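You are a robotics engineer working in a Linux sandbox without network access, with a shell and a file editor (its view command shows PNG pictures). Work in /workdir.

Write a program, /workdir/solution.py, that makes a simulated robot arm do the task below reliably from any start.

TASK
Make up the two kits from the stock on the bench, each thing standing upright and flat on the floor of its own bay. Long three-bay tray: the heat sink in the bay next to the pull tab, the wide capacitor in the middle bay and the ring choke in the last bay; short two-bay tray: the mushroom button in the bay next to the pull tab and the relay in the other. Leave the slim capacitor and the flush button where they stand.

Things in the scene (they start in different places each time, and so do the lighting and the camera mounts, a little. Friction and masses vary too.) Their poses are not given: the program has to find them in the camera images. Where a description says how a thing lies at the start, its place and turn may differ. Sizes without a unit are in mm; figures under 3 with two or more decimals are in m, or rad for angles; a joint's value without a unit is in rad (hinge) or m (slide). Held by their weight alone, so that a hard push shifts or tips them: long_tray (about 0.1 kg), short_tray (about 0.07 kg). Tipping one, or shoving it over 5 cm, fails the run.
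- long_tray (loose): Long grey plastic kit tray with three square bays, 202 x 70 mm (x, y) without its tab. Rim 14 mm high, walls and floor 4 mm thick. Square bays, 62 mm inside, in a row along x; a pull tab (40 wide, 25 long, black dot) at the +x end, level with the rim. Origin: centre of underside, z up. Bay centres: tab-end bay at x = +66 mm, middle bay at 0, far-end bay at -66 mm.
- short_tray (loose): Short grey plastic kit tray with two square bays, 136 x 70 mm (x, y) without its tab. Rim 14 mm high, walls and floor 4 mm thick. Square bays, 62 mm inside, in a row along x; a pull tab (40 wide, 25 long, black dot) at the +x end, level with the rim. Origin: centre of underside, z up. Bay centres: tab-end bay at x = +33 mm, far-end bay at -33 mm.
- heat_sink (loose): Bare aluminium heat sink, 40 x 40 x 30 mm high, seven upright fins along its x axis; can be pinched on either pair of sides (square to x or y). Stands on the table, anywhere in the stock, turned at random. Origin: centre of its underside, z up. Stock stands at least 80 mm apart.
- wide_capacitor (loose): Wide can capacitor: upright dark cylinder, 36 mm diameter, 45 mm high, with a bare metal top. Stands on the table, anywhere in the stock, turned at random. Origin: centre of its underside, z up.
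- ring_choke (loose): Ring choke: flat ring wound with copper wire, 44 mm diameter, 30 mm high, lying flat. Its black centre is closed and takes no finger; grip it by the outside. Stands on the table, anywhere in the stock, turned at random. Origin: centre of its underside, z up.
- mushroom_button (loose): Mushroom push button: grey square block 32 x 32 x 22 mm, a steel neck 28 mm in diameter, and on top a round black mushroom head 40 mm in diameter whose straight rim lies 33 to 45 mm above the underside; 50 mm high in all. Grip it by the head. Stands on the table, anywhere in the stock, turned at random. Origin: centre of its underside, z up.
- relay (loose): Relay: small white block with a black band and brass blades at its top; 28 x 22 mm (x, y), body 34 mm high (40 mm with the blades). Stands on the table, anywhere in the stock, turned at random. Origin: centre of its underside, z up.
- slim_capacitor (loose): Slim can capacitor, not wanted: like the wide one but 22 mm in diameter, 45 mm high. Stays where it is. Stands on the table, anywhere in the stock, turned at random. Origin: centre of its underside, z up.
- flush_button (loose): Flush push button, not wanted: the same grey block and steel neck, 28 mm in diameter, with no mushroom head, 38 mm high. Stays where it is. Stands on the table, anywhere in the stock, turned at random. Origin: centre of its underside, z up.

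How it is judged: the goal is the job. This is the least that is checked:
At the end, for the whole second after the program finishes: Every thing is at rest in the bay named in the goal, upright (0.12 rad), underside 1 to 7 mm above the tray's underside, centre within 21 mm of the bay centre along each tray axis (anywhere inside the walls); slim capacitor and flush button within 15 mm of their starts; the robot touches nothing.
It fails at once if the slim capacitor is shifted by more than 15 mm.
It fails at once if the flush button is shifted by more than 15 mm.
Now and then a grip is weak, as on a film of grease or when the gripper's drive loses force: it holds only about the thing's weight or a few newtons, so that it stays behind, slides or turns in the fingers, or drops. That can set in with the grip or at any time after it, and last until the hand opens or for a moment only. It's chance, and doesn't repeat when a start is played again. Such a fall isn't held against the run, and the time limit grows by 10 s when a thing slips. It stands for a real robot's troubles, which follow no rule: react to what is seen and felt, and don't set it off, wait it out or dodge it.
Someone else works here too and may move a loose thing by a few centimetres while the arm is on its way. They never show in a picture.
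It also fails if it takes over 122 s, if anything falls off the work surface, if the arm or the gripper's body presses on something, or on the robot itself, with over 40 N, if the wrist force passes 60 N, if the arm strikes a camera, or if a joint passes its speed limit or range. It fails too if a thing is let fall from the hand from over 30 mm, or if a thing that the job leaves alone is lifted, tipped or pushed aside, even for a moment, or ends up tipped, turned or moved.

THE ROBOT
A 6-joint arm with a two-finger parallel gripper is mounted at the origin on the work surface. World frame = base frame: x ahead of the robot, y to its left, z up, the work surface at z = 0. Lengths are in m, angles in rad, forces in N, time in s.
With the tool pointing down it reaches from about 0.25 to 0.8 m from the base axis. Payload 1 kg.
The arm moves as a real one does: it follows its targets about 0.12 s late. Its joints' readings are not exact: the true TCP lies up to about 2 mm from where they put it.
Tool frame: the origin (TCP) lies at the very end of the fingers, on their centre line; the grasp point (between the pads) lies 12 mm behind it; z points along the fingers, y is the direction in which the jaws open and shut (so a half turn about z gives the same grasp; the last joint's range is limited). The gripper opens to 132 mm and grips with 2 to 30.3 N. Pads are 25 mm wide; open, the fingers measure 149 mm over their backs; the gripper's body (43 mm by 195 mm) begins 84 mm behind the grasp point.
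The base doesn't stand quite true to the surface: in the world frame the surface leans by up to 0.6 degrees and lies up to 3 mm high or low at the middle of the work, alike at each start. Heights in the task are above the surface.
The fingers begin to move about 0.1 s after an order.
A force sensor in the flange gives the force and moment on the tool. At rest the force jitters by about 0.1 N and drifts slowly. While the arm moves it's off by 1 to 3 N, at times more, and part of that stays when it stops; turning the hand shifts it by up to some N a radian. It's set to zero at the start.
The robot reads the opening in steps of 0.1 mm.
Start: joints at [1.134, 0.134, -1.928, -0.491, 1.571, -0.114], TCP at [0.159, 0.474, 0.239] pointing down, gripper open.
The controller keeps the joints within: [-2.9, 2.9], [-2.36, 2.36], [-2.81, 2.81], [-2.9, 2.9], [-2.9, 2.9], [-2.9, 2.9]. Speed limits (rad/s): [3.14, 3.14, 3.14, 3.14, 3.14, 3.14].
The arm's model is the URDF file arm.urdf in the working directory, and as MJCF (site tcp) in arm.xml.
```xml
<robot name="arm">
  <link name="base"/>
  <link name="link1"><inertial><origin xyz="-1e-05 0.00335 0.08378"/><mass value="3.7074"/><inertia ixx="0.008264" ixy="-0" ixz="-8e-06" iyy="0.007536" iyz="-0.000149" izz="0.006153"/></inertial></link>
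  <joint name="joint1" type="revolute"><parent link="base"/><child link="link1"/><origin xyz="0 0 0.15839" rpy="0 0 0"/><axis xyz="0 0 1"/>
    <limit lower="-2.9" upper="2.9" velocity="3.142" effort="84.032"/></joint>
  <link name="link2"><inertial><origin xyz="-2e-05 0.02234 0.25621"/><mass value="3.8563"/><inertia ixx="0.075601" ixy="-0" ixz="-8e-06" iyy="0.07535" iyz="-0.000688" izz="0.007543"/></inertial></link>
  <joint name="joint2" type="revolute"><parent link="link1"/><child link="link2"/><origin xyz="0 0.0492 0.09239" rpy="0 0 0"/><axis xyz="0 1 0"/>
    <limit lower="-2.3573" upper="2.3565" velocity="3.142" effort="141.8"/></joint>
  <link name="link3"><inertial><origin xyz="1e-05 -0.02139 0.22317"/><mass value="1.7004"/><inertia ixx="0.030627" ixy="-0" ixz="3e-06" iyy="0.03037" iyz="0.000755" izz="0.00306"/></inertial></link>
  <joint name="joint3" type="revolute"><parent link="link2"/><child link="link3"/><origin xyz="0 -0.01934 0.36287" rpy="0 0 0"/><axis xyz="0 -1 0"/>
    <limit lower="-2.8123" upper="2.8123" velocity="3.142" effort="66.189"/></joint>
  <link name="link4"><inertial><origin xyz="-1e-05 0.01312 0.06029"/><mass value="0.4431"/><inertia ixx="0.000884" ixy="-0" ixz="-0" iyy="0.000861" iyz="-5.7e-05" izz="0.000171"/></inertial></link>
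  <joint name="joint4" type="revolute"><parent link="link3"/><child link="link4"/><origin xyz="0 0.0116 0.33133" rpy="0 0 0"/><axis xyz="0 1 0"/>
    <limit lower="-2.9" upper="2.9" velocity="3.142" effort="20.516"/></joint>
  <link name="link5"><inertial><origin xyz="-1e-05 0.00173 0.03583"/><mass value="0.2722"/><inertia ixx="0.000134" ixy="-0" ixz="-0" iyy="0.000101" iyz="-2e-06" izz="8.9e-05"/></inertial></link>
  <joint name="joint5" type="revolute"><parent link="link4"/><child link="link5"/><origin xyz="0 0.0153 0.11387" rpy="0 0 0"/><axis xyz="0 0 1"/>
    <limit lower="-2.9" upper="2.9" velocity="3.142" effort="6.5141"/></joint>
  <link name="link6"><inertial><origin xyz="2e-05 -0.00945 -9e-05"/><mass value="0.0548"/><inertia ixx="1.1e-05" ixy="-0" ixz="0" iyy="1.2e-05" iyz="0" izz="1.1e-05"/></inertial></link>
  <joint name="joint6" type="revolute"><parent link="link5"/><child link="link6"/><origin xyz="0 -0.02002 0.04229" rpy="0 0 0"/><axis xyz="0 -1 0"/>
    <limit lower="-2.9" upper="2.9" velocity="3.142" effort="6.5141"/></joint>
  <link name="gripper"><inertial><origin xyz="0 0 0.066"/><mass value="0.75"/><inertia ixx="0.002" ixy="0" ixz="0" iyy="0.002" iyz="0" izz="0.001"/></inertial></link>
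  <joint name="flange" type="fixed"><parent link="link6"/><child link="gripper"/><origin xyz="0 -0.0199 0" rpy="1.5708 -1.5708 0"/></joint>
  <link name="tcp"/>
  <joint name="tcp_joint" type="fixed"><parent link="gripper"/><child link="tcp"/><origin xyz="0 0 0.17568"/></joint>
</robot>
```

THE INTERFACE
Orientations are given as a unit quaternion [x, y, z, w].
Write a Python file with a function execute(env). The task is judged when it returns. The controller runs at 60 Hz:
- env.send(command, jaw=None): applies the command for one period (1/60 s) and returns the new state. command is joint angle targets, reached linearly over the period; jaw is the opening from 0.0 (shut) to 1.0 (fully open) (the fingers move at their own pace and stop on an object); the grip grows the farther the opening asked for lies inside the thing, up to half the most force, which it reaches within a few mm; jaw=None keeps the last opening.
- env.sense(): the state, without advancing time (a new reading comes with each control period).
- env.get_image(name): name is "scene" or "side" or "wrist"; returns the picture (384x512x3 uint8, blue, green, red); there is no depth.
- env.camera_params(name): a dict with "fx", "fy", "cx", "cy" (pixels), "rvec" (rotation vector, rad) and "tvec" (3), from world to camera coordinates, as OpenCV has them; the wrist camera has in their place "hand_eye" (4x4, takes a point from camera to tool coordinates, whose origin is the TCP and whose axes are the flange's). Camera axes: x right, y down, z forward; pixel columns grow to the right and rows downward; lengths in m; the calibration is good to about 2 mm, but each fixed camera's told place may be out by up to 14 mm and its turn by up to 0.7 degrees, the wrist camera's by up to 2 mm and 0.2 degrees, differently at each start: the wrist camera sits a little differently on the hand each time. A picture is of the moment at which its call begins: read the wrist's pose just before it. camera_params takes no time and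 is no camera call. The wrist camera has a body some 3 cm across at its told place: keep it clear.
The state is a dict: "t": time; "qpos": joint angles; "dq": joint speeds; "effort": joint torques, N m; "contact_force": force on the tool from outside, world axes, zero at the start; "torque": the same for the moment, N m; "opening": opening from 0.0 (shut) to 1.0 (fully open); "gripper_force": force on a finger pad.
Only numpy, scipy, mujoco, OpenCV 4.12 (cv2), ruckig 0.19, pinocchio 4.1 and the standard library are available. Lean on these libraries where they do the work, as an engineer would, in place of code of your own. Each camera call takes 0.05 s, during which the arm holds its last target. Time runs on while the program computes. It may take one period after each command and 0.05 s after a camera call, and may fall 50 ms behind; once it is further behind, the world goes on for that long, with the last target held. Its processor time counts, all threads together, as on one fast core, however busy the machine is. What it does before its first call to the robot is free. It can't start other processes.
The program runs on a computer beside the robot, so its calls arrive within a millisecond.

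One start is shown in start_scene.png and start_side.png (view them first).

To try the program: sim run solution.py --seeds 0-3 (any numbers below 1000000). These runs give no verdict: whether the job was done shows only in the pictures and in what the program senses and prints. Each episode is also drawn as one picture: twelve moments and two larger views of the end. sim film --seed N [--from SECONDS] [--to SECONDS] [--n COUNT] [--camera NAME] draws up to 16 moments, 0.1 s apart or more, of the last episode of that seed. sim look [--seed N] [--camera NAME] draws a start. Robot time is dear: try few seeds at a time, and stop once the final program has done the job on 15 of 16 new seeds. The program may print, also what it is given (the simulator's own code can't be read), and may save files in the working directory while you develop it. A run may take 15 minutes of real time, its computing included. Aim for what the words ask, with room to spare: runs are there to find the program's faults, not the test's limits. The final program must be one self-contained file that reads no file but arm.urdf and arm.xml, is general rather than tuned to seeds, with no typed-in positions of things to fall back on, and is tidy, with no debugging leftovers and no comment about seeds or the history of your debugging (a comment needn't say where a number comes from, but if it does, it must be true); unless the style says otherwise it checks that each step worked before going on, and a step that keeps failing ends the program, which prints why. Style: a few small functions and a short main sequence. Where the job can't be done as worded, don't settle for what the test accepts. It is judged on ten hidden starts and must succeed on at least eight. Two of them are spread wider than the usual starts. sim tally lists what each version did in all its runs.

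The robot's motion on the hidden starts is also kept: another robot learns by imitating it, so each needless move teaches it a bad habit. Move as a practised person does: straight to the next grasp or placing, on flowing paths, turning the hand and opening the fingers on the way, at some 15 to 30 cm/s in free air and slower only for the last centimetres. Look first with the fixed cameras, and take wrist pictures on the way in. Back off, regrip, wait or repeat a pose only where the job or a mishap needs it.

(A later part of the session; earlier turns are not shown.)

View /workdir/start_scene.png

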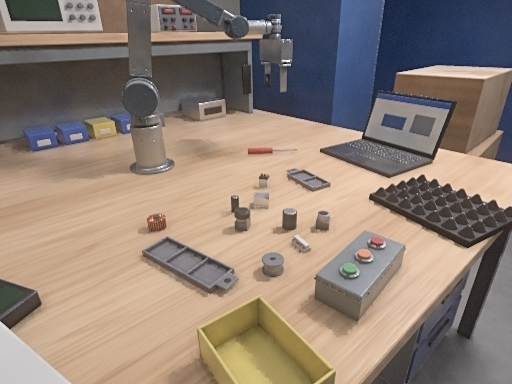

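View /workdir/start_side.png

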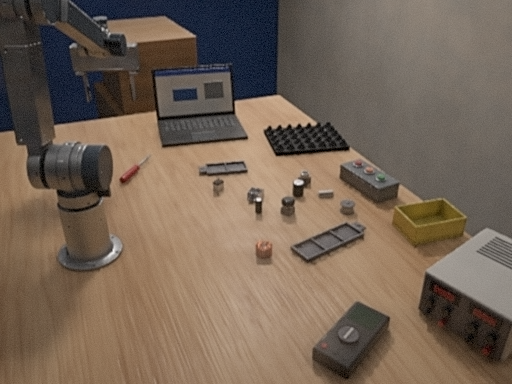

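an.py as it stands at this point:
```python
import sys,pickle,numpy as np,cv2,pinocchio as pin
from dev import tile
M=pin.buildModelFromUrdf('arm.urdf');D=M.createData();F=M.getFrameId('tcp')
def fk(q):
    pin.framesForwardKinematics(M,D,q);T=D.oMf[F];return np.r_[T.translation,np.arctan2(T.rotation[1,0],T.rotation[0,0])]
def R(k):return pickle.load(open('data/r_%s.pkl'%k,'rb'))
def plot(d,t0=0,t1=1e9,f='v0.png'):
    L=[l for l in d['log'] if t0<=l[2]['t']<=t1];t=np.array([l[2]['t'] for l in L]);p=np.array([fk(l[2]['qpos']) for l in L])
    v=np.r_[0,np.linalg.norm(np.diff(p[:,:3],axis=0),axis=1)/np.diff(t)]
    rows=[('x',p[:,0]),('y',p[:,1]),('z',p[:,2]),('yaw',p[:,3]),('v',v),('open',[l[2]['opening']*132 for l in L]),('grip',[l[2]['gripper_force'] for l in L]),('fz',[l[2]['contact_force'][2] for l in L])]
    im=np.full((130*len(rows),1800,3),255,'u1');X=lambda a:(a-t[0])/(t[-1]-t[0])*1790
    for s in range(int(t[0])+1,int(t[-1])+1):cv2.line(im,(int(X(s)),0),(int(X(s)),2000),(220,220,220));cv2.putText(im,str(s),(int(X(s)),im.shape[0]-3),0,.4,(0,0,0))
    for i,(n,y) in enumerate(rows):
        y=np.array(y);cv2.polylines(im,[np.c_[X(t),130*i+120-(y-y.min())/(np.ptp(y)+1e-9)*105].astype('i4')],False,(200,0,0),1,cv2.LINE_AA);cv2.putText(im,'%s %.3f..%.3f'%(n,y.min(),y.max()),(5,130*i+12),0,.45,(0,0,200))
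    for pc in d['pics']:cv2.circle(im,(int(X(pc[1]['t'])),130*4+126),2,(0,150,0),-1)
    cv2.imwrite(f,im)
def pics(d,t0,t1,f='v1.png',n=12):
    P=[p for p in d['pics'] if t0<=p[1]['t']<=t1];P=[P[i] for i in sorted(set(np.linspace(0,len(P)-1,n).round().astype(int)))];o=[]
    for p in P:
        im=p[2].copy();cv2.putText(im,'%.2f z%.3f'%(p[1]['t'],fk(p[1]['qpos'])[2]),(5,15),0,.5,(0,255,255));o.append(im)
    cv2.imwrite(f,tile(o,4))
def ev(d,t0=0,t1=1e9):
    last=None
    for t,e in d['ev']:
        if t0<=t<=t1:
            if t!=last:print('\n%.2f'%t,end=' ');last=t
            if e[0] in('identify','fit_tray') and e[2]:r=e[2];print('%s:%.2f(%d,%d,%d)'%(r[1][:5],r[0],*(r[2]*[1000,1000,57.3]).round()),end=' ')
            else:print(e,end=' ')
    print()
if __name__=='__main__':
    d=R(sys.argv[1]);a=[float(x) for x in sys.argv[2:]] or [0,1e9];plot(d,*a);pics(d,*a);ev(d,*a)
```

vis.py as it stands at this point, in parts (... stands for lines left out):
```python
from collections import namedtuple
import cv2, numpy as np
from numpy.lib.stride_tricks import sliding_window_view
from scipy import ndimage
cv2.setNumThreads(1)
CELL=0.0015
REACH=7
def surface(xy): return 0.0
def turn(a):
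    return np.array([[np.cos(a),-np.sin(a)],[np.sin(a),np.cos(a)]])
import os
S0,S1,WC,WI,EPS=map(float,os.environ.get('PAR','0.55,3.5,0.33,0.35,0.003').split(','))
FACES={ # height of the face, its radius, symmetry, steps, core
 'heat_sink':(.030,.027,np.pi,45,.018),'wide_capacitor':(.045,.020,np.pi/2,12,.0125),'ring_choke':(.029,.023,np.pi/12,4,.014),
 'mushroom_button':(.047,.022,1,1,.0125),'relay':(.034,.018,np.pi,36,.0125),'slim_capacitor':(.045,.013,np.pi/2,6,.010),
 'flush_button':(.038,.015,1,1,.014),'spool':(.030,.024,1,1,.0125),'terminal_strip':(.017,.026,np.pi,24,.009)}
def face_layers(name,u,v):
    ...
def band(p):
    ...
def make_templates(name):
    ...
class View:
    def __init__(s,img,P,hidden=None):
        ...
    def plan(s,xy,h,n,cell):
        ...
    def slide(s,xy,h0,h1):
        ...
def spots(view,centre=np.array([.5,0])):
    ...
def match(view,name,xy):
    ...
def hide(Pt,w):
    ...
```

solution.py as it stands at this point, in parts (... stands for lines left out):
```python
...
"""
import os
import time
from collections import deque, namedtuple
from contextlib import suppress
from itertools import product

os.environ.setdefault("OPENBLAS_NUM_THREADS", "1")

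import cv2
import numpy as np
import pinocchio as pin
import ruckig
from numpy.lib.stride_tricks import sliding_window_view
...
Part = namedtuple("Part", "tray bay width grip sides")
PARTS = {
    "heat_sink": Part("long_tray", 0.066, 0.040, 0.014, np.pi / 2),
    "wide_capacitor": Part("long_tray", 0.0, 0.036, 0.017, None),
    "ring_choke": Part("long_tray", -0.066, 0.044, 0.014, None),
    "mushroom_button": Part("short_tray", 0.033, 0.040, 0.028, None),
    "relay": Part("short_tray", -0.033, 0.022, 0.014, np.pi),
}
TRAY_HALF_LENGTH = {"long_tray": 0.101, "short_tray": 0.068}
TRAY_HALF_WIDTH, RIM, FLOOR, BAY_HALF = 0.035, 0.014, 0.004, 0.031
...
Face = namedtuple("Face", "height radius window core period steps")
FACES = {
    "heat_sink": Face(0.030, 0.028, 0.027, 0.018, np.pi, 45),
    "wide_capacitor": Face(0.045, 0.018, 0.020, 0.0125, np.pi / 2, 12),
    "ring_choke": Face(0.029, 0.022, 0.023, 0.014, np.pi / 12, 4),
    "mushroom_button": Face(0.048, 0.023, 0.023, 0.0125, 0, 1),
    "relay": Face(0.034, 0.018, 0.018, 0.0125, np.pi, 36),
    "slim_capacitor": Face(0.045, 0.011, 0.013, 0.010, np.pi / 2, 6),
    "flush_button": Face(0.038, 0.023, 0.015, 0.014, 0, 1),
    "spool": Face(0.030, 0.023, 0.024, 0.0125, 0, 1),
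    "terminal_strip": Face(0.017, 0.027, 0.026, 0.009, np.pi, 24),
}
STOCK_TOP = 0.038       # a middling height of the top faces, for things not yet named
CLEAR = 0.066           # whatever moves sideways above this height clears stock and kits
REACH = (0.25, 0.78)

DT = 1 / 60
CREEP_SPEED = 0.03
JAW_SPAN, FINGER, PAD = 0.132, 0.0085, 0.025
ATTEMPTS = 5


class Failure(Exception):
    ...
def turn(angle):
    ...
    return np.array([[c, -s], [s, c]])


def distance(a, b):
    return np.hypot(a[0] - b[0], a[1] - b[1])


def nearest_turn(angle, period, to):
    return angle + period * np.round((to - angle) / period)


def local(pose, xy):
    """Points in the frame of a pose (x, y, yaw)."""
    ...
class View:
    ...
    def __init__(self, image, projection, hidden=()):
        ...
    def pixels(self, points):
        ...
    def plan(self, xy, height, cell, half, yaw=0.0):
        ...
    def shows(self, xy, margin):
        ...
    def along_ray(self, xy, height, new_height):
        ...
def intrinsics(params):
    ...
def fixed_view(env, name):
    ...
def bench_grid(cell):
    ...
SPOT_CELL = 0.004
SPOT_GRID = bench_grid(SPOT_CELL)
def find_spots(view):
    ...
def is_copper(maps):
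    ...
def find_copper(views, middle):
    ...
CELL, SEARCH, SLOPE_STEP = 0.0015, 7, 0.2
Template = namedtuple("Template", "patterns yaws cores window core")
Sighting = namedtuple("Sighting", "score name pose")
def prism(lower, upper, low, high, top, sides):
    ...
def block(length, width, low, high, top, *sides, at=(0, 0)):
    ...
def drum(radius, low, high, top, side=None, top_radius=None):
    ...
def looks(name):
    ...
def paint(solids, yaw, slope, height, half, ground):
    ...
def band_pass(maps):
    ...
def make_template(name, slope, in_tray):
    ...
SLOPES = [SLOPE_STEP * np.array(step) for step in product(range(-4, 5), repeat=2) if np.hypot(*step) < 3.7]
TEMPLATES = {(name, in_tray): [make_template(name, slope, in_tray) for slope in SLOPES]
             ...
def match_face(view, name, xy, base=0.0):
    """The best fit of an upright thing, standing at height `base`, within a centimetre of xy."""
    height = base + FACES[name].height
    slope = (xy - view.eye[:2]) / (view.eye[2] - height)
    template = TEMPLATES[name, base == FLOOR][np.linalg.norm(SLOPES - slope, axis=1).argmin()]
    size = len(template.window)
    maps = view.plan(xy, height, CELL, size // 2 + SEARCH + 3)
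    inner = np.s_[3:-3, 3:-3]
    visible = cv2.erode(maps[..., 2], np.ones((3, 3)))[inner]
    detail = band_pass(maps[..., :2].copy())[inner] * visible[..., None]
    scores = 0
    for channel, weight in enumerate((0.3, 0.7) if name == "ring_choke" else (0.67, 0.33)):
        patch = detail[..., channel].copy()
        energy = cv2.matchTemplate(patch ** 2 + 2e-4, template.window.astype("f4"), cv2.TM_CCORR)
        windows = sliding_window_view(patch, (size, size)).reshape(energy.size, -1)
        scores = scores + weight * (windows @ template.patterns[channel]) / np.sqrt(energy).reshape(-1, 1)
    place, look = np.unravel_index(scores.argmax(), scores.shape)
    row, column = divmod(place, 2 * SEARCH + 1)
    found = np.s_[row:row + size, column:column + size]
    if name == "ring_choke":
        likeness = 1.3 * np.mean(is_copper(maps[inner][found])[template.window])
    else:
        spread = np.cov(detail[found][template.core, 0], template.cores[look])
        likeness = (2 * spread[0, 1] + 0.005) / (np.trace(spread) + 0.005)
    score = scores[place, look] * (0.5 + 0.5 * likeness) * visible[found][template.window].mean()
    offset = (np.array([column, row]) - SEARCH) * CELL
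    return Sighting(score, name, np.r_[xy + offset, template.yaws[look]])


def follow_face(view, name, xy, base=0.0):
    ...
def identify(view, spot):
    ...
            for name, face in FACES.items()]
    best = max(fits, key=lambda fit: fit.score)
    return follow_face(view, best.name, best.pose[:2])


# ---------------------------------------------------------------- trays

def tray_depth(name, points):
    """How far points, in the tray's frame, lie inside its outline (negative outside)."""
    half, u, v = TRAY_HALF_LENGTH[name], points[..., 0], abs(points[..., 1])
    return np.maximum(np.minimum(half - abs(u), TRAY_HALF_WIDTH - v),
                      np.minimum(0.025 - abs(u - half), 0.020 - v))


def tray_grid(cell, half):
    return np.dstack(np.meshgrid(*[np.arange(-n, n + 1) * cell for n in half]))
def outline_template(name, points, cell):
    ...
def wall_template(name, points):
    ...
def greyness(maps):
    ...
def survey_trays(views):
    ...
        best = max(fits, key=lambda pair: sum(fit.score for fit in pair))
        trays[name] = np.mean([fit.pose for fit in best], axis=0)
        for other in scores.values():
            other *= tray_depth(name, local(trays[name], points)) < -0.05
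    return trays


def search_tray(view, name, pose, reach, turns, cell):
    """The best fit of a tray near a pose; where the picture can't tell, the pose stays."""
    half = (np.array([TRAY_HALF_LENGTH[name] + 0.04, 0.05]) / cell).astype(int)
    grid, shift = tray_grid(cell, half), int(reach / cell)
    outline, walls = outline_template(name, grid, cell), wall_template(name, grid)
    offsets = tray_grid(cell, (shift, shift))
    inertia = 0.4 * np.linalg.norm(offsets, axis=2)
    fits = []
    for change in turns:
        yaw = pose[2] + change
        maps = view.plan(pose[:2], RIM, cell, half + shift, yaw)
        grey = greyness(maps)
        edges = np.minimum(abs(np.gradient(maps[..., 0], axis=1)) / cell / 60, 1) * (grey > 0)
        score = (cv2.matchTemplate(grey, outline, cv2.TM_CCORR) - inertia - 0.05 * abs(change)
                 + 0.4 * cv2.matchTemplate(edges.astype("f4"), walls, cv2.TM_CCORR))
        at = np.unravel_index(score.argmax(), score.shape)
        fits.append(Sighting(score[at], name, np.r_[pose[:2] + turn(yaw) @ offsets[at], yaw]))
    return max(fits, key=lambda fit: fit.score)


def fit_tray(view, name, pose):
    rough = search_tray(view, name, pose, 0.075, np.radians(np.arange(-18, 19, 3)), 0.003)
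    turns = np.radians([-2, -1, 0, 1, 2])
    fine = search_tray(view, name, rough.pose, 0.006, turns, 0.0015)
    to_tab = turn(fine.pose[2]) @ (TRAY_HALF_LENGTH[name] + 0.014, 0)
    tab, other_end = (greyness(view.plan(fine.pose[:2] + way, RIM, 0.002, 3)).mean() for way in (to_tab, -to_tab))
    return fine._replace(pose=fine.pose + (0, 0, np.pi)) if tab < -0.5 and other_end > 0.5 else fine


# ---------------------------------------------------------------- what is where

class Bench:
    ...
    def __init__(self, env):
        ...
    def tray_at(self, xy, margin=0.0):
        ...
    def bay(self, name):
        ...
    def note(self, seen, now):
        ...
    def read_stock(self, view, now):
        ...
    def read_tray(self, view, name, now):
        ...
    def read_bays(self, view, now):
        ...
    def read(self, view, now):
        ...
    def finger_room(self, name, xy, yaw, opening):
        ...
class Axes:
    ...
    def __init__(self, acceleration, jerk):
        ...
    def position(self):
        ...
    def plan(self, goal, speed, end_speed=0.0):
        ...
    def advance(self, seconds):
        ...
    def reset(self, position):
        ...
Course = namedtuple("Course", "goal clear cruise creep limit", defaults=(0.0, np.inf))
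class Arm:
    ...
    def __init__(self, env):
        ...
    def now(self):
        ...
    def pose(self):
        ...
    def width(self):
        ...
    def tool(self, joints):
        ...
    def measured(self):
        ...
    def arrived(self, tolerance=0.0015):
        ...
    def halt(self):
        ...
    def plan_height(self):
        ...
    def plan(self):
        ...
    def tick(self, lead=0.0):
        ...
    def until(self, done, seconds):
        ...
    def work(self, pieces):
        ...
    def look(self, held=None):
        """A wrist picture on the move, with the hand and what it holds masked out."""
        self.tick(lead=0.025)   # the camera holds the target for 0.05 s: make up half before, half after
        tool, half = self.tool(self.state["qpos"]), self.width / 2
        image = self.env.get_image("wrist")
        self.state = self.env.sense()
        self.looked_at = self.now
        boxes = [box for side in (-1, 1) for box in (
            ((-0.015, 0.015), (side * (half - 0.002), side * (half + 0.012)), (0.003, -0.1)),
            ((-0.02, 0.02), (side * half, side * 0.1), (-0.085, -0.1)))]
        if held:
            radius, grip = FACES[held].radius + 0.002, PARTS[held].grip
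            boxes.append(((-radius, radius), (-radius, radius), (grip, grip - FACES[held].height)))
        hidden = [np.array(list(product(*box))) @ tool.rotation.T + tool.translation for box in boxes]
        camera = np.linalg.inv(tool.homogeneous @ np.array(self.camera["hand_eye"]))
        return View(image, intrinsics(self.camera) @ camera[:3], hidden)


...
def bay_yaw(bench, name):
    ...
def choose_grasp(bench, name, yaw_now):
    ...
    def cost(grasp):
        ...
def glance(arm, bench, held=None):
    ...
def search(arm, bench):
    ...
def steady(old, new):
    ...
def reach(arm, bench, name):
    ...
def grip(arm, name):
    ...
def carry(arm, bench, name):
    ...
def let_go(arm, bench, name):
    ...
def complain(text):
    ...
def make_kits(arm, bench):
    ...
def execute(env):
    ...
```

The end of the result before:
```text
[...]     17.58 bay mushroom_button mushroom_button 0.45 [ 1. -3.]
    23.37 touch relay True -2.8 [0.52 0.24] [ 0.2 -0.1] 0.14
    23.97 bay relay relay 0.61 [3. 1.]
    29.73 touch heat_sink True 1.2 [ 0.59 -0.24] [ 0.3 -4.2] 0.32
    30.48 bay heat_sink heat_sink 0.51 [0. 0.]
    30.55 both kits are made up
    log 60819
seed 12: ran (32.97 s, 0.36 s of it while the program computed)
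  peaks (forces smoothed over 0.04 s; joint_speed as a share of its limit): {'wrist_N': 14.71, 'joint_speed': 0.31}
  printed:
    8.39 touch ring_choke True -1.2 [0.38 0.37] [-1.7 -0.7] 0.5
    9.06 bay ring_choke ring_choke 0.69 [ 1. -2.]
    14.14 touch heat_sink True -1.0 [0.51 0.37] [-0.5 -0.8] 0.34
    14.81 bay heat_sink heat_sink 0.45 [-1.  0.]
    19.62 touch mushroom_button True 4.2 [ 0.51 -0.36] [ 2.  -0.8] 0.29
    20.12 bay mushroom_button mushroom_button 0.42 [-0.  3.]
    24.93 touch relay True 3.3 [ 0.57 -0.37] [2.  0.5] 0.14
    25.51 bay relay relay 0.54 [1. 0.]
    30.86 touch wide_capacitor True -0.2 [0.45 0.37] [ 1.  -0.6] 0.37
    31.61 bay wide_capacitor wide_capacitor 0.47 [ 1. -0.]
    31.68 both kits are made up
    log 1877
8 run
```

```bash
cd /workdir; python3 an.py 3524 2.5 8 | grep -o "^[0-9.]* \|long_[^ ]*" | paste -s | cut -c1-900; python3 an.py 50176 3 18 | grep  "long_" | cut -c1-60;python3 an.py 62042 6 8 | cut -c1-160;  python3 an.py 62042 ; cp v0.png a0.png; python3 - <<'E' 
from an import *
o=[]
for k,ts in[(3524,(4.5,5,5.5,8)),(50176,(4.7,5.1,15,20)),(62042,(6.9,11.5,12.5,14.1))]:
  d=R(k)
  for t in ts:
    p=min(d['pics'],key=lambda p:abs(p[1]['t']-t));im=p[2].copy();cv2.putText(im,'%.2f z%.3f'%(p[1]['t'],fk(p[1]['qpos'])[2]),(5,15),0,.5,(0,255,255))
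    for h in p[4]:
        u=h@p[3][:,:3].T+p[3][:,3];cv2.polylines(im,[cv2.convexHull((u[:,:2]/u[:,2:]).astype('i4'))],True,(0,255,0))
    o.append(im)
cv2.imwrite('v1.png',tile(o,4))
for c,j,s in R(50176)['log']:
    if 5.1<s['t']<5.9:print(round(s['t'],2),fk(c)[2].round(4),fk(s['qpos'])[2].round(4),s['contact_force'].round(1))
E
```

View /workdir/v1.png

View /workdir/a0.png

```text
2.70 	2.77 	2.93 	3.23 	3.68 	4.10 	4.17 	4.53 	4.97 	long_:0.34(565,-328,354)	5.03 	5.40 	long_:0.45(512,-322,353)	5.47 	5.48 	5.97 	long_:0.40(562,-328,354)	6.03 	6.40 	long_:0.49(506,-320,353)	6.47 	7.00 	long_:0.40(562,-328,353)	7.07 	7.42 	long_:0.45(510,-321,353)	7.48 	7.50 
4.72 long_:0.31(409,-307,13) 
5.15 long_:0.55(404,-311,12) 
6.22 long_:0.48(406,-310,12) 
6.72 long_:0.61(406,-310,12) 
9.37 long_:0.49(409,-310,13) 
9.80 long_:0.53(408,-312,12) 
11.15 long_:0.62(408,-310,12) 
11.57 long_:0.64(408,-312,12) ['search', [], None] 
12.00 long_:0.46(411,-309,11) 

6.06 ['let_go', ['ring_choke'], None] 
6.51 long_:0.52(447,260,0) 
6.58 ['bay', 'ring_choke', 'ring_choke', np.float64(0.62), array([3., 0.])] 
6.86 long_:0.62(447,261,1) 
6.92 ['bay', 'relay', 'wide_capacitor', np.float64(0.36), array([-11.,  -7.])] 
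7.21 long_:0.74(447,261,1) 
7.56 long_:0.63(447,263,1) 
7.86 long_:0.50(447,263,1) 
7.92 ['the relay is not where it seemed to be'] ['reach', ['relay'], False] 

0.00 ['survey_trays', [], {'short_tray': array([ 0.4877114 , -0.20953608,  3.21140582]), 'long_tray': array([0.44577642, 0.25653331, 0.01745329])}] 
0.99 relay:0.42(351,292,90) 
1.49 long_:0.74(449,261,1) 
1.99 long_:0.94(447,258,1) 
2.06 ring_:0.63(567,177,4) 
2.34 long_:0.77(447,258,1) 
2.41 ring_:0.59(566,177,4) 
2.42 termi:0.52(602,109,8) 
2.69 long_:0.39(447,257,1) 
2.76 slim_:0.23(604,88,45) 
2.77 ring_:0.54(566,176,4) 
2.79 termi:0.53(601,107,0) 
3.04 termi:0.24(588,62,38) ring_:0.55(566,176,4) 
3.11 termi:0.58(601,108,0) 
3.26 ring_:0.57(566,176,4) termi:0.55(602,108,8) ['reach', ['ring_choke'], True] 
3.56 ['grip', ['ring_choke'], True] 
4.01 termi:0.47(601,109,0) slim_:0.20(606,86,30) 
4.44 long_:0.43(446,258,1) 
4.51 slim_:0.24(596,86,60) 
4.53 termi:0.45(601,109,8) 
4.86 long_:0.52(449,260,1) 
5.92 ['touch', 'ring_choke', True, np.float64(-0.1), array([0.38, 0.26]), array([ 0.1, -0.4]), np.float64(0.41)] ['carry', ['ring_choke'], True] 
6.06 ['let_go', ['ring_choke'], None] 
6.51 long_:0.52(447,260,0) 
6.58 ['bay', 'ring_choke', 'ring_choke', np.float64(0.62), array([3., 0.])] 
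6.86 long_:0.62(447,261,1) 
6.92 ['bay', 'relay', 'wide_capacitor', np.float64(0.36), array([-11.,  -7.])] 
7.21 long_:0.74(447,261,1) 
7.56 long_:0.63(447,263,1) 
7.86 long_:0.50(447,263,1) 
7.92 ['the relay is not where it seemed to be'] ['reach', ['relay'], False] 
8.29 long_:0.55(447,261,1) ['search', [], None] 
8.71 long_:0.78(447,258,0) 
8.78 flush:0.31(578,132,0) ['search', [], None] 
9.14 long_:0.50(447,255,1) 
9.21 heat_:0.71(595,52,40) 
9.22 spool:0.66(536,-104,0) 
9.24 termi:0.61(601,108,0) ['search', [], None] 
9.49 heat_:0.60(594,52,40) spool:0.48(536,-105,0) 
9.56 flush:0.76(443,-44,0) 
9.57 termi:0.54(600,108,8) 
9.59 relay:0.68(605,-88,50) 
9.61 termi:0.42(420,-92,38) 
9.84 heat_:0.65(594,52,40) flush:0.58(444,-44,0) 
9.91 termi:0.54(600,108,8) 
9.93 relay:0.71(607,-86,50) 
9.94 flush:0.19(452,-88,0) 
9.96 termi:0.09(548,-104,83) 
10.19 heat_:0.52(593,51,40) slim_:0.20(694,62,60) 
10.26 termi:0.61(600,108,8) 
10.28 relay:0.28(607,-87,45) 
10.49 heat_:0.48(593,51,40) relay:0.22(699,58,135) 
10.56 termi:0.60(601,108,8) ['reach', ['heat_sink'], True] 
10.81 ['grip', ['heat_sink'], True] 
11.26 mushr:0.32(702,68,0) termi:0.55(600,108,8) 
11.68 mushr:0.55(700,68,0) termi:0.40(600,109,0) 
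12.11 long_:0.41(447,260,0) 
12.18 termi:0.61(601,109,8) 
13.44 ['touch', 'heat_sink', True, np.float64(-3.1), array([0.52, 0.26]), array([-1.5,  1.3]), np.float64(0.21)] ['carry', ['heat_sink'], True] 
13.57 ['let_go', ['heat_sink'], None] 
14.06 long_:0.53(447,258,1) 
14.12 ['bay', 'heat_sink', 'heat_sink', np.float64(0.28), array([-13.,   0.])] 
14.56 mushr:0.63(702,66,0) relay:0.13(704,328,170) termi:0.54(602,106,8) 
14.91 mushr:0.57(701,66,0) termi:0.65(601,106,0) 
15.19 mushr:0.58(701,67,0) ['reach', ['mushroom_button'], True] 
15.49 ['grip', ['mushroom_button'], True] 
16.36 termi:0.57(599,106,0) relay:0.48(605,-88,50) 
16.79 short:0.39(489,-214,187) slim_:0.17(624,-202,30) 
16.86 relay:0.17(598,88,5) 
16.88 relay:0.11(604,-87,50) 
17.23 short:0.45(488,-212,185) spool:0.66(533,-104,0) 
17.29 wide_:0.60(624,-209,68) 
17.31 flush:0.84(440,-44,0) 
17.32 relay:0.67(603,-86,50) 
18.31 ['touch', 'mushroom_button', True, np.float64(2.7), array([ 0.45, -0.22]), array([ 0.4, -0.5]), np.float64(0.32)] ['carry', ['mushroom_button'], True] 
18.44 ['let_go', ['mushroom_button'], None] 
18.81 short:0.89(488,-209,184) ['bay', 'mushroom_button', 'mushroom_button', np.float64(0.46), array([0., 4.])] spool:0.42(534,-103,0) 
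18.88 slim_:0.58(422,-104,60) 
19.31 short:0.70(491,-211,184) spool:0.77(534,-105,0) 
19.38 wide_:0.78(624,-208,68) 
19.39 relay:0.63(604,-86,50) 
19.41 relay:0.23(467,-61,65) 
19.66 short:0.24(488,-211,184) wide_:0.75(622,-208,68) relay:0.34(604,-86,50) 
19.73 relay:0.13(562,-117,115) 
19.81 wide_:0.77(621,-208,68) ['reach', ['wide_capacitor'], True] 
20.11 ['grip', ['wide_capacitor'], True] 
20.56 relay:0.20(604,-86,45) spool:0.10(573,-119,0) 
20.99 slim_:0.25(554,-101,15) relay:0.64(603,-85,50) 
21.43 short:0.32(491,-209,185) slim_:0.21(555,-100,75) 
21.49 relay:0.26(595,91,5) 
21.51 relay:0.75(605,-85,50) 
21.52 relay:0.15(472,-47,90) 
21.86 flush:0.27(442,-42,0) termi:0.56(600,110,0) flush:0.27(450,-80,0) 
21.93 flush:0.14(544,-68,0) 
22.29 long_:0.64(446,258,1) 
22.36 ['bay', 'heat_sink', 'heat_sink', np.float64(0.45), array([ 3., -0.])] flush:0.29(590,126,0) 
22.73 long_:0.55(446,260,1) 
23.51 ['touch', 'wide_capacitor', True, np.float64(0.7), array([0.45, 0.26]), array([-0.9,  0.3]), np.float64(0.39)] ['carry', ['wide_capacitor'], True] 
23.64 ['let_go', ['wide_capacitor'], None] 
24.09 long_:0.58(447,260,1) 
24.16 ['bay', 'wide_capacitor', 'wide_capacitor', np.float64(0.52), array([ 1., -2.])] 
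24.59 long_:0.82(446,257,1) 
24.66 relay:0.14(451,-39,170) 
24.68 termi:0.54(603,107,0) 
25.09 flush:0.47(444,-46,0) slim_:0.22(551,-86,30) termi:0.58(600,107,8) 
25.16 relay:0.67(607,-88,50) 
25.44 spool:0.70(537,-104,0) slim_:0.16(591,97,60) relay:0.30(469,-32,125) 
25.51 termi:0.15(622,-100,60) 
25.79 relay:0.63(604,-86,50) relay:0.10(565,-110,80) 
25.98 relay:0.57(604,-87,50) ['reach', ['relay'], True] 
26.27 ['grip', ['relay'], True] 
26.73 slim_:0.19(548,-84,60) 
27.16 spool:0.52(534,-104,0) flush:0.88(442,-44,0) 
27.59 short:0.31(488,-213,186) spool:0.83(533,-104,0) 
27.66 flush:0.29(442,-45,0) 
28.02 short:0.38(488,-210,184) spool:0.80(534,-105,0) 
28.09 slim_:0.16(461,-72,60) 
28.77 ['touch', 'relay', True, np.float64(1.4), array([ 0.52, -0.21]), array([-2.1, -0.2]), np.float64(0.09)] ['carry', ['relay'], True] 
28.91 ['let_go', ['relay'], None] 
29.46 short:0.54(488,-210,184) ['bay', 'relay', 'relay', np.float64(0.37), array([-1.,  3.])] spool:0.80(534,-103,0) 
29.52 slim_:0.15(461,-71,15) 
29.59 ['both kits are made up'] 
5.12 0.0861 0.0906 [-0.2 -1.5 -0.6]
5.13 0.0847 0.0905 [-0.6 -2.9 -1.2]
5.15 0.08 0.0902 [ 0.4 -3.3 -1.4]
5.22 0.074 0.0872 [ 0.1 -4.1 -0.6]
5.23 0.0713 0.0859 [-0.  -3.  -0.8]
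5.25 0.0685 0.0845 [ 0.7 -2.9  0.1]
5.27 0.0655 0.083 [ 0.4 -2.5  0.3]
5.28 0.0626 0.0813 [-0.5 -2.9 -0.5]
5.3 0.0596 0.0793 [-0.4 -3.6 -0.6]
5.32 0.0566 0.0771 [-0.4 -3.3 -0.5]
5.33 0.0536 0.0746 [-0.6 -3.2 -0.4]
5.35 0.0506 0.072 [ 0.1 -3.9 -1.1]
5.37 0.0477 0.0691 [ 0.3 -3.3 -0.8]
5.38 0.0448 0.0662 [ 0.5 -3.  -1.2]
5.4 0.0421 0.0631 [ 0.5 -2.9 -1.2]
5.42 0.0395 0.06 [ 0.4 -2.4 -0.8]
5.43 0.037 0.0569 [ 0.  -2.3 -1. ]
5.45 0.0348 0.0538 [ 0.  -1.7 -1.1]
5.47 0.0329 0.0508 [ 0.3 -1.8 -1.3]
5.48 0.0311 0.0479 [-0.3 -2.5 -1.8]
5.5 0.0297 0.0451 [-0.5 -2.3 -1. ]
5.52 0.0284 0.0424 [-0.2 -1.8 -0.4]
5.53 0.0275 0.0399 [-0.6 -2.2 -0.3]
5.55 0.0267 0.0375 [-0.4 -2.2 -1.5]
5.57 0.0262 0.0353 [-0.1 -1.9 -2.2]
5.58 0.0259 0.0334 [-0.1 -2.1 -2.3]
5.6 0.0257 0.0316 [-0.  -2.1 -2.5]
5.62 0.0256 0.0301 [-0.2 -2.5 -1.8]
5.63 0.0257 0.0289 [-0.2 -2.3 -2.3]
5.65 0.0257 0.0279 [-0.2 -2.6 -1.7]
5.67 0.0258 0.0272 [ 0.3 -2.6 -2. ]
5.68 0.0259 0.0267 [-1.9 -0.6  5.4]
5.7 0.0267 0.0267 [-0.1 -1.7  5.1]
5.72 0.0267 0.0267 [-0.8 -1.5  4.6]
5.73 0.0267 0.0267 [-0.4 -1.8  1.8]
5.75 0.0267 0.0268 [ 0.3 -2.2  0.7]
5.77 0.0267 0.0268 [ 0.  -2.6  0.9]
5.78 0.0267 0.0268 [-0.1 -2.2  0.7]
5.8 0.0267 0.0268 [ 0.1 -2.1  0.3]
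5.82 0.0267 0.0268 [-0.2 -2.3  0.5]
5.83 0.0267 0.0268 [-0.3 -2.1  0.3]
5.85 0.0268 0.0268 [-0.3 -2.3  0.8]
5.87 0.0269 0.0269 [ 0.4 -2.   0.5]
5.88 0.0271 0.0269 [ 0.1 -2.   0.5]
```

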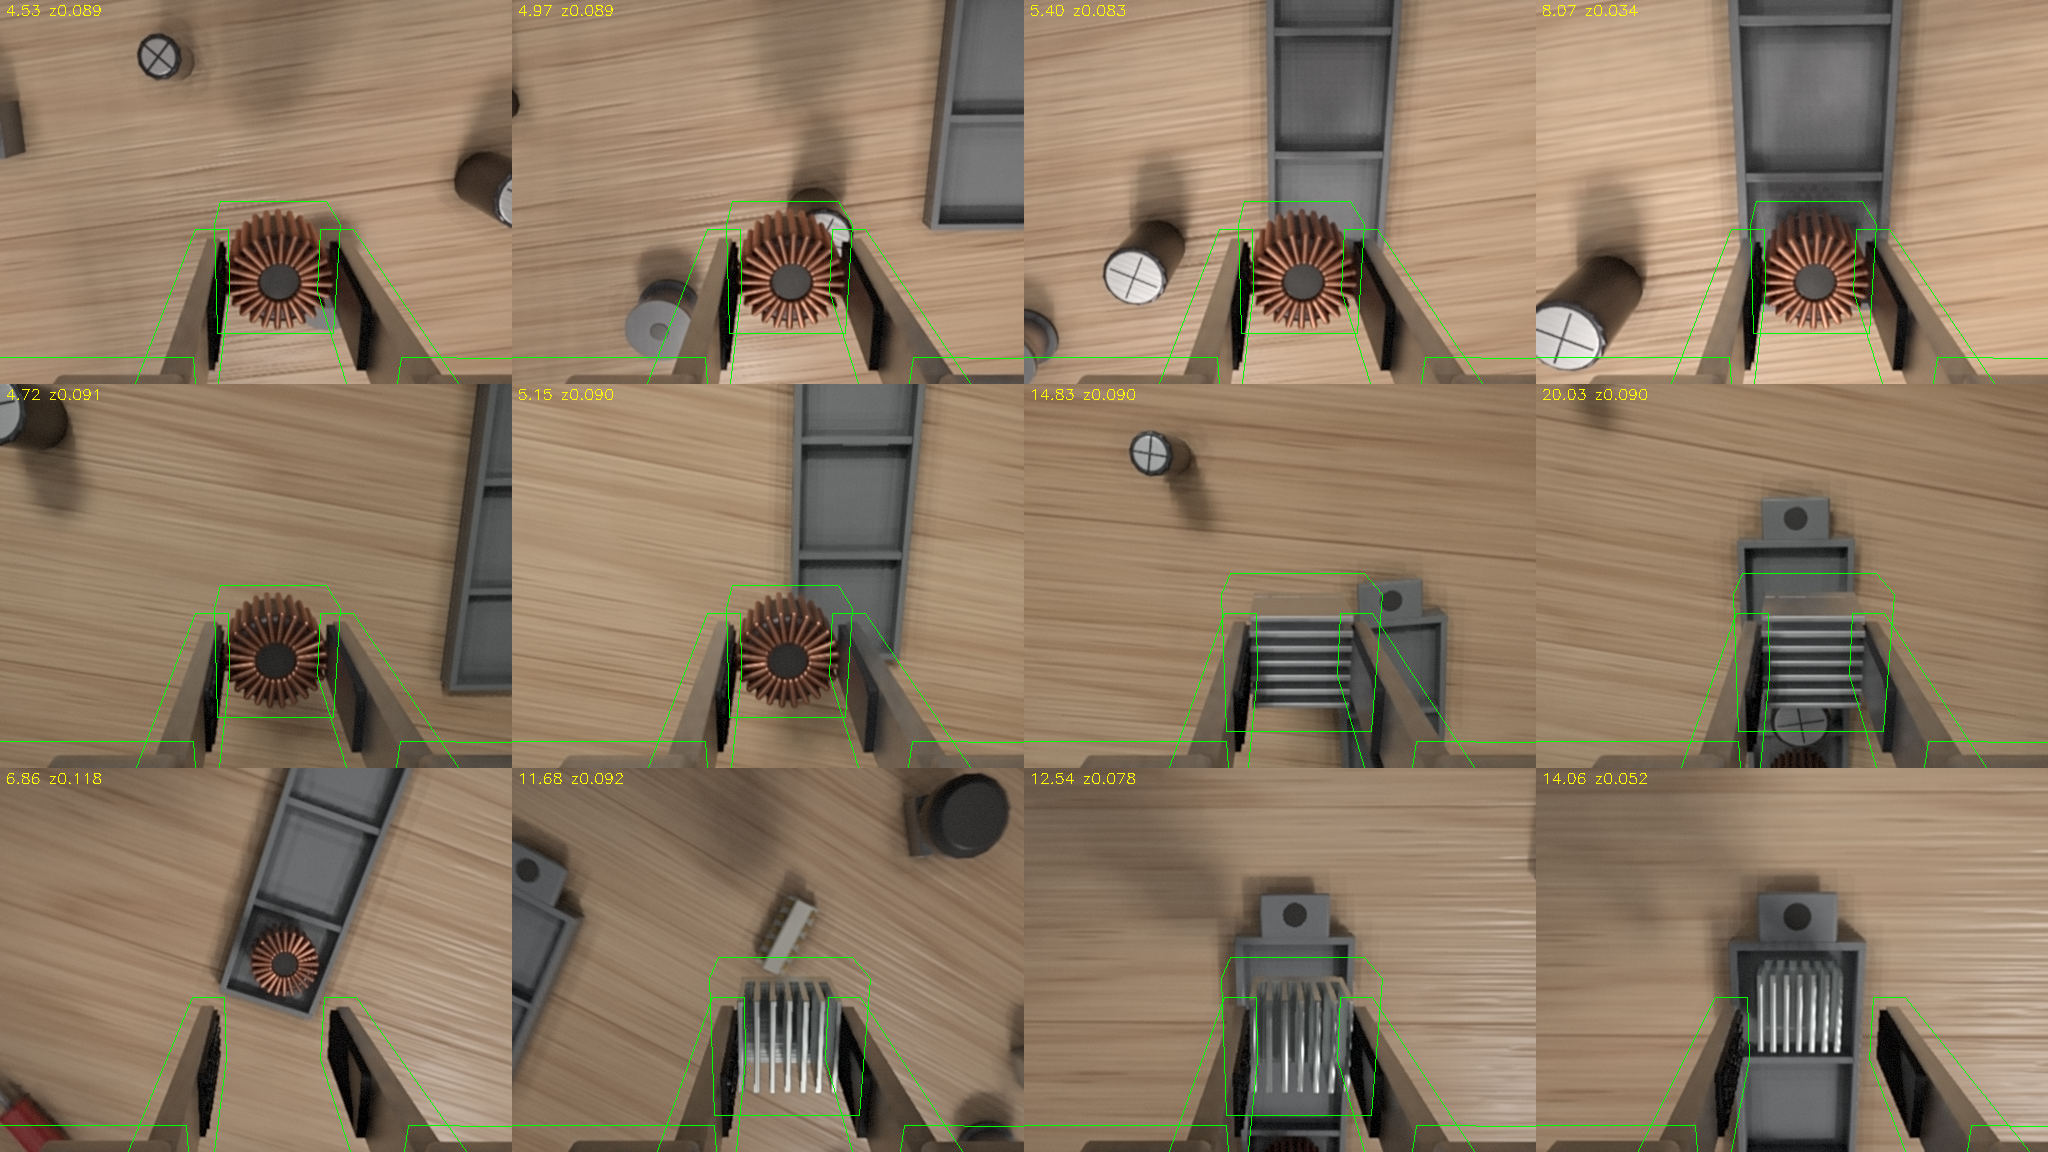

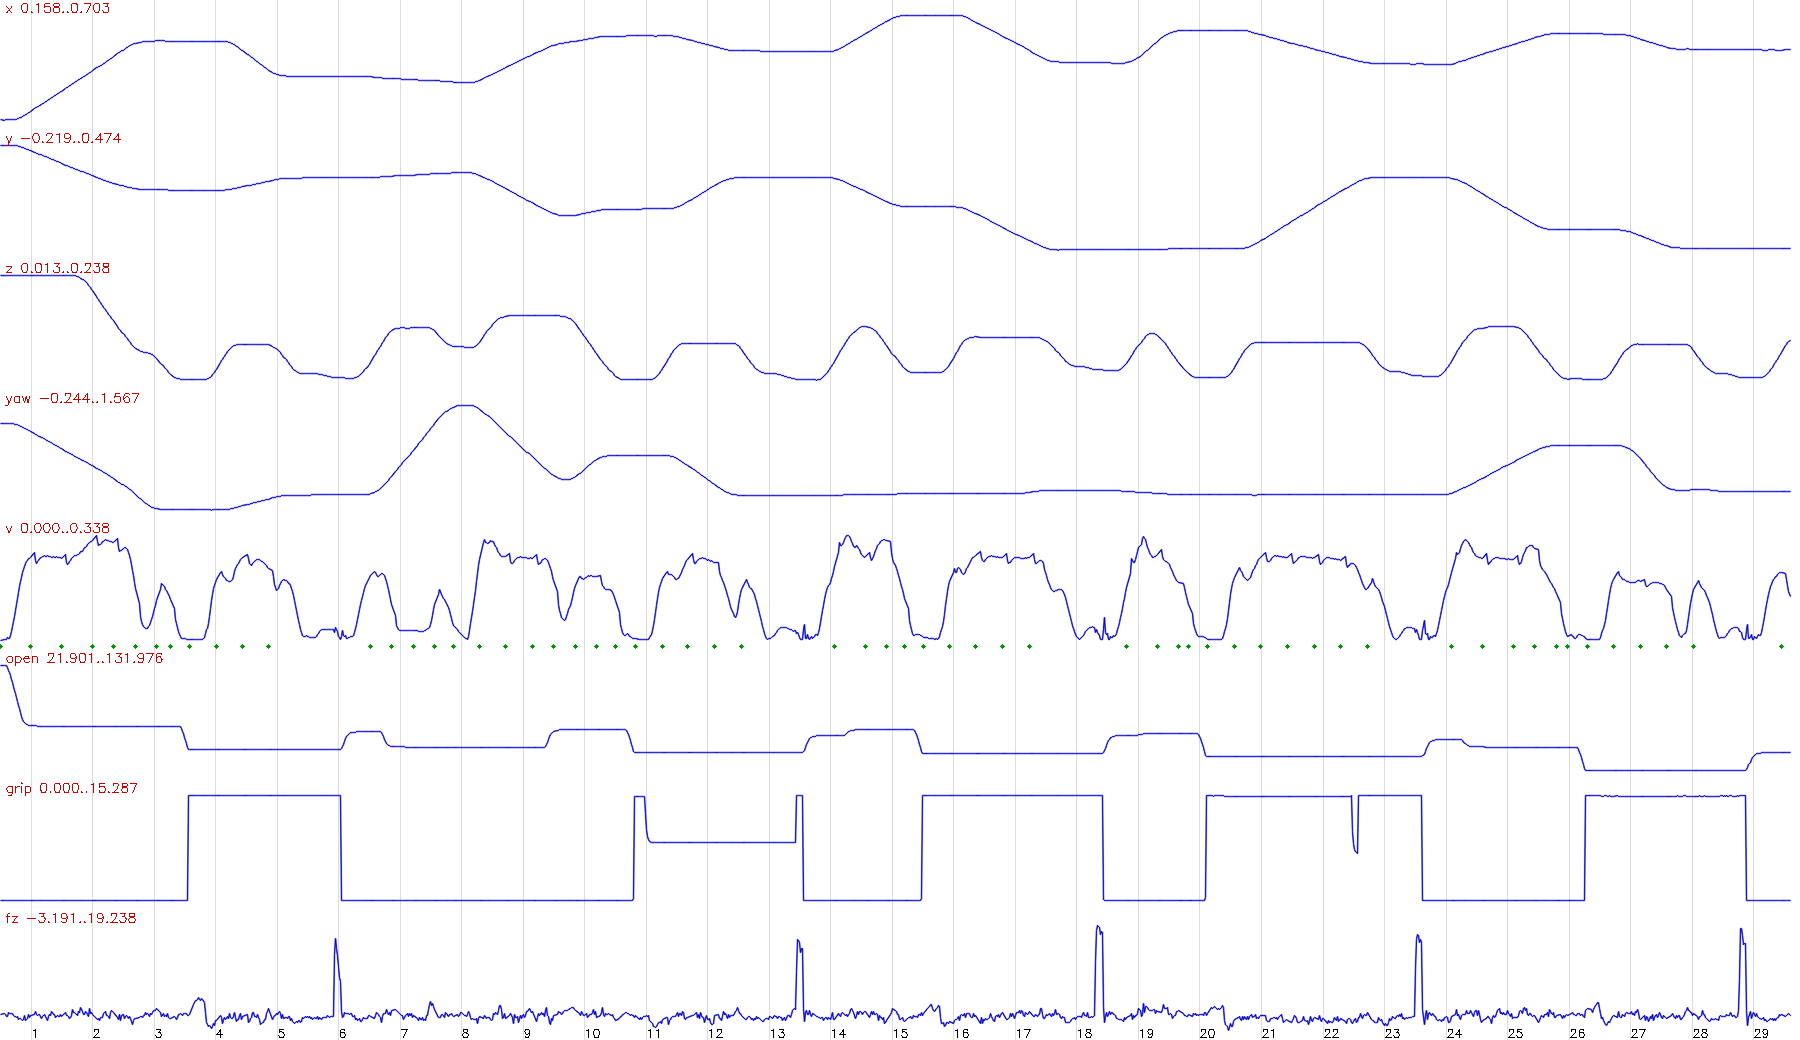

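```bash
cd /workdir; python3 - <<'E'
import glob
from an import *
A=[];B=[]
for f in glob.glob('data/r_*.pkl'):
    d=pickle.load(open(f,'rb'));g={}
    at=lambda t:fk(min(d['log'],key=lambda l:abs(l[2]['t']-t))[2]['qpos'])
    for t,e in d['ev']:
        if e[0]=='grip':g[e[1][0]]=at(t)
        if e[0]=='touch' and e[2] is True:
            p=at(t);q=g[e[1]];A.append([p[0]-q[0],p[1]-q[1],1]);B.append(p[2]-q[2]-.004)
A=np.array(A);B=np.array(B);x=np.linalg.lstsq(A,B,rcond=None)[0];print(len(B),x,np.sort((B-A@x)*1000).round(1))
E
```

```text
56 [ 0.00227668 -0.0057409   0.000359  ] [-2.5 -0.8 -0.7 -0.7 -0.7 -0.6 -0.6 -0.6 -0.6 -0.6 -0.6 -0.6 -0.6 -0.6
 -0.5 -0.5 -0.5 -0.5 -0.5 -0.5 -0.5 -0.5 -0.5 -0.5 -0.5 -0.4 -0.4 -0.4
 -0.4 -0.4 -0.4 -0.4 -0.4 -0.3 -0.3 -0.3 -0.2 -0.2 -0.2 -0.2 -0.2 -0.2
 -0.2 -0.2 -0.2 -0.2 -0.1 -0.1 -0.1 -0.   1.6  1.8  1.9  4.   6.2  7.8]
```

```bash
cd /workdir; python3 - <<'E'
s=open('solution.py').read()
def rep(a,b):
    global s
    assert a in s,a
    s=s.replace(a,b)
def between(a,b,new):
    global s
    i=s.index(a);j=s.index(b,i);s=s[:i]+new+s[j:]
rep("REACH = (0.25, 0.78)\n","REACH = (0.25, 0.78)\nLEAN = np.array([0.0023, -0.0057])      # the surface's rise per metre of x and y, measured by touch\n")
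rep("def nearest_turn(",'''def surface(xy):
    return LEAN @ (xy - (np.mean(REACH), 0))


def nearest_turn(''')
between("def search_tray(","def fit_tray(",'''def search_tray(view, name, pose, reach, turns, cell):
    """The best fit of a tray near a pose; where the picture can't tell, the pose stays.

    Agreement counts only beyond PAR of the visible outline, so a fit gains little by merely
    bringing more of the tray into view.
    """
    half = (np.array([TRAY_HALF_LENGTH[name] + 0.04, 0.05]) / cell).astype(int)
    grid, shift = tray_grid(cell, half), int(reach / cell)
    outline, walls = outline_template(name, grid, cell), wall_template(name, grid)
    offsets = tray_grid(cell, (shift, shift))
    inertia = 0.5 * np.linalg.norm(offsets, axis=2)
    fits = []
    for change in turns:
        yaw = pose[2] + change
        maps = view.plan(pose[:2], RIM + surface(pose[:2]), cell, half + shift, yaw)
        grey = greyness(maps)
        edges = np.minimum(abs(np.gradient(maps[..., 0], axis=1)) / cell / 60, 1) * (grey > 0)
        score = (cv2.matchTemplate(grey, outline, cv2.TM_CCORR) - inertia - 0.05 * abs(change)
                 - PAR * cv2.matchTemplate(maps[..., 2].copy(), abs(outline), cv2.TM_CCORR)
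                 + 0.3 * cv2.matchTemplate(edges.astype("f4"), walls, cv2.TM_CCORR))
        at = np.unravel_index(score.argmax(), score.shape)
        fits.append(Sighting(score[at], name, np.r_[pose[:2] + turn(yaw) @ offsets[at], yaw]))
    return max(fits, key=lambda fit: fit.score)


''')
rep("def tray_depth(","PAR = 0.5\n\n\ndef tray_depth(")
rep("    height = base + FACES[name].height\n","    height = surface(xy) + base + FACES[name].height\n")
rep("radius, grip = FACES[held].radius + 0.002, PARTS[held].grip","radius, grip = min(FACES[held].radius, 0.022) + 0.001, PARTS[held].grip")
open('solution.py','w').write(s)
E
cat > tb.py <<'E'
import glob,sys,os
os.environ['OPENBLAS_NUM_THREADS']='1'
from an import *
import solution as s
def one(a):
    f,par=a;s.PAR=par;rng=np.random.default_rng(0);out=[]
    d=pickle.load(open(f,'rb'))
    for n in s.TRAY_HALF_LENGTH:
        c=[e[2] for t,e in d['ev'] if e[0]=='fit_tray' and e[2][1]==n]
        if not c:continue
        T=max(c,key=lambda x:x[0])[2]
        for p in d['pics'][2:]:
            if s.distance(fk(p[1]['qpos']),T)>.3:continue
            v=s.View(p[2],p[3],p[4]);vis=v.plan(T[:2],s.RIM,s.TRAY_HALF_LENGTH[n]/9,(11,3),T[2])[...,2].mean()
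            if vis<.05:continue
            r=s.fit_tray(v,n,T+rng.uniform(-1,1,3)*[.025,.025,.07]);e=s.local(T,r.pose[:2])*1000
            out.append((vis,r.score,*abs(e),abs(r.pose[2]-T[2])*57.3,len(p[4])>4))
    return out
if __name__=='__main__':
  from multiprocessing import Pool
  for par in(.35,.5,.65):
    with Pool(4) as P:o=np.array(sum(P.map(one,[(f,par) for f in glob.glob('data/r_*')]),[]))
    print('PAR',par)
    for lo,hi in[(-1,.02),(.02,.04),(.04,.06),(.06,.08),(.08,.12),(.12,.2),(.2,1)]:
        q=o[(o[:,1]>lo)&(o[:,1]<=hi)]
        if len(q):print(lo,hi,len(q),'held',int(q[:,5].sum()),'vis',np.median(q[:,0]).round(2),'u',np.percentile(q[:,2],[50,90,100]).round(1),'v',np.percentile(q[:,3],[50,90,100]).round(1),'yaw',np.percentile(q[:,4],[50,90,100]).round(1),'bad',int((q[:,2:4].max(1)>8).sum()))
E
python3 tb.py
```

```text
PAR 0.35
-1 0.02 2 held 0 vis 0.07 u [ 9.   9.8 10. ] v [12.  14.7 15.4] yaw [3.6 5.4 5.9] bad 2
0.02 0.04 10 held 1 vis 0.08 u [ 2.3  9.2 22.4] v [ 5.  35.5 46.9] yaw [1.3 3.9 4.7] bad 4
0.04 0.06 10 held 3 vis 0.08 u [ 4.6 17.7 67.2] v [ 2.8  8.9 14.4] yaw [1.  3.5 4.8] bad 5
0.06 0.08 32 held 15 vis 0.12 u [ 2.   4.5 37.3] v [ 2.5 10.2 34.3] yaw [ 1.4  4.7 10.7] bad 7
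0.08 0.12 38 held 11 vis 0.18 u [2.4 4.8 9.7] v [ 2.5  8.5 30.8] yaw [ 0.9  2.7 11.1] bad 6
0.12 0.2 102 held 56 vis 0.29 u [ 1.6  5.2 64.6] v [ 1.5  5.5 12.1] yaw [0.4 1.6 3.3] bad 7
0.2 1 344 held 137 vis 0.61 u [ 1.1  3.  54.1] v [1.  2.9 8.3] yaw [0.4 1.1 2.5] bad 5
PAR 0.5
-1 0.02 9 held 2 vis 0.07 u [ 7.5 10.2 11.2] v [ 7.5 36.4 45. ] yaw [1.8 6.3 8.2] bad 4
0.02 0.04 19 held 2 vis 0.09 u [1.9 5.  9.9] v [ 2.9  8.5 14.4] yaw [1.  3.7 4.4] bad 4
0.04 0.06 33 held 15 vis 0.12 u [ 2.6  5.4 53.5] v [ 2.4  9.1 19.6] yaw [ 1.1  3.7 10.7] bad 8
0.06 0.08 32 held 13 vis 0.18 u [2.4 4.9 8.8] v [ 2.4 11.3 30.8] yaw [0.9 2.3 9.1] bad 6
0.08 0.12 68 held 35 vis 0.28 u [1.5 3.7 6.5] v [ 1.5  5.5 10.4] yaw [0.6 1.6 3.3] bad 2
0.12 0.2 128 held 59 vis 0.39 u [ 1.1  3.4 64.6] v [1.2 3.1 8.3] yaw [0.4 1.3 2.5] bad 4
0.2 1 249 held 97 vis 0.67 u [ 1.1  2.8 54.1] v [0.9 2.9 6.1] yaw [0.4 1.  1.8] bad 2
PAR 0.65
-1 0.02 38 held 8 vis 0.1 u [ 2.5  9.2 54.3] v [ 2.4 14.7 43.5] yaw [1.  4.  8.2] bad 11
0.02 0.04 48 held 21 vis 0.15 u [ 2.5  4.8 53.5] v [ 2.4 10.7 29.3] yaw [ 0.9  2.8 10.7] bad 10
0.04 0.06 39 held 18 vis 0.23 u [1.6 5.7 8.8] v [2.3 5.  9.6] yaw [0.7 2.1 3. ] bad 1
0.06 0.08 57 held 34 vis 0.29 u [ 1.5  3.7 64.6] v [0.9 3.8 8.7] yaw [0.5 1.1 2. ] bad 3
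0.08 0.12 94 held 33 vis 0.39 u [ 1.1  3.4 43.4] v [1.2 3.8 8.3] yaw [0.4 1.3 2.5] bad 2
0.12 0.2 187 held 89 vis 0.57 u [ 1.2  2.9 54.1] v [1.1 3.  4.9] yaw [0.4 1.  2.1] bad 1
0.2 1 75 held 20 vis 0.88 u [1.  2.  5.3] v [0.7 2.1 3.9] yaw [0.4 0.9 1. ] bad 0
```

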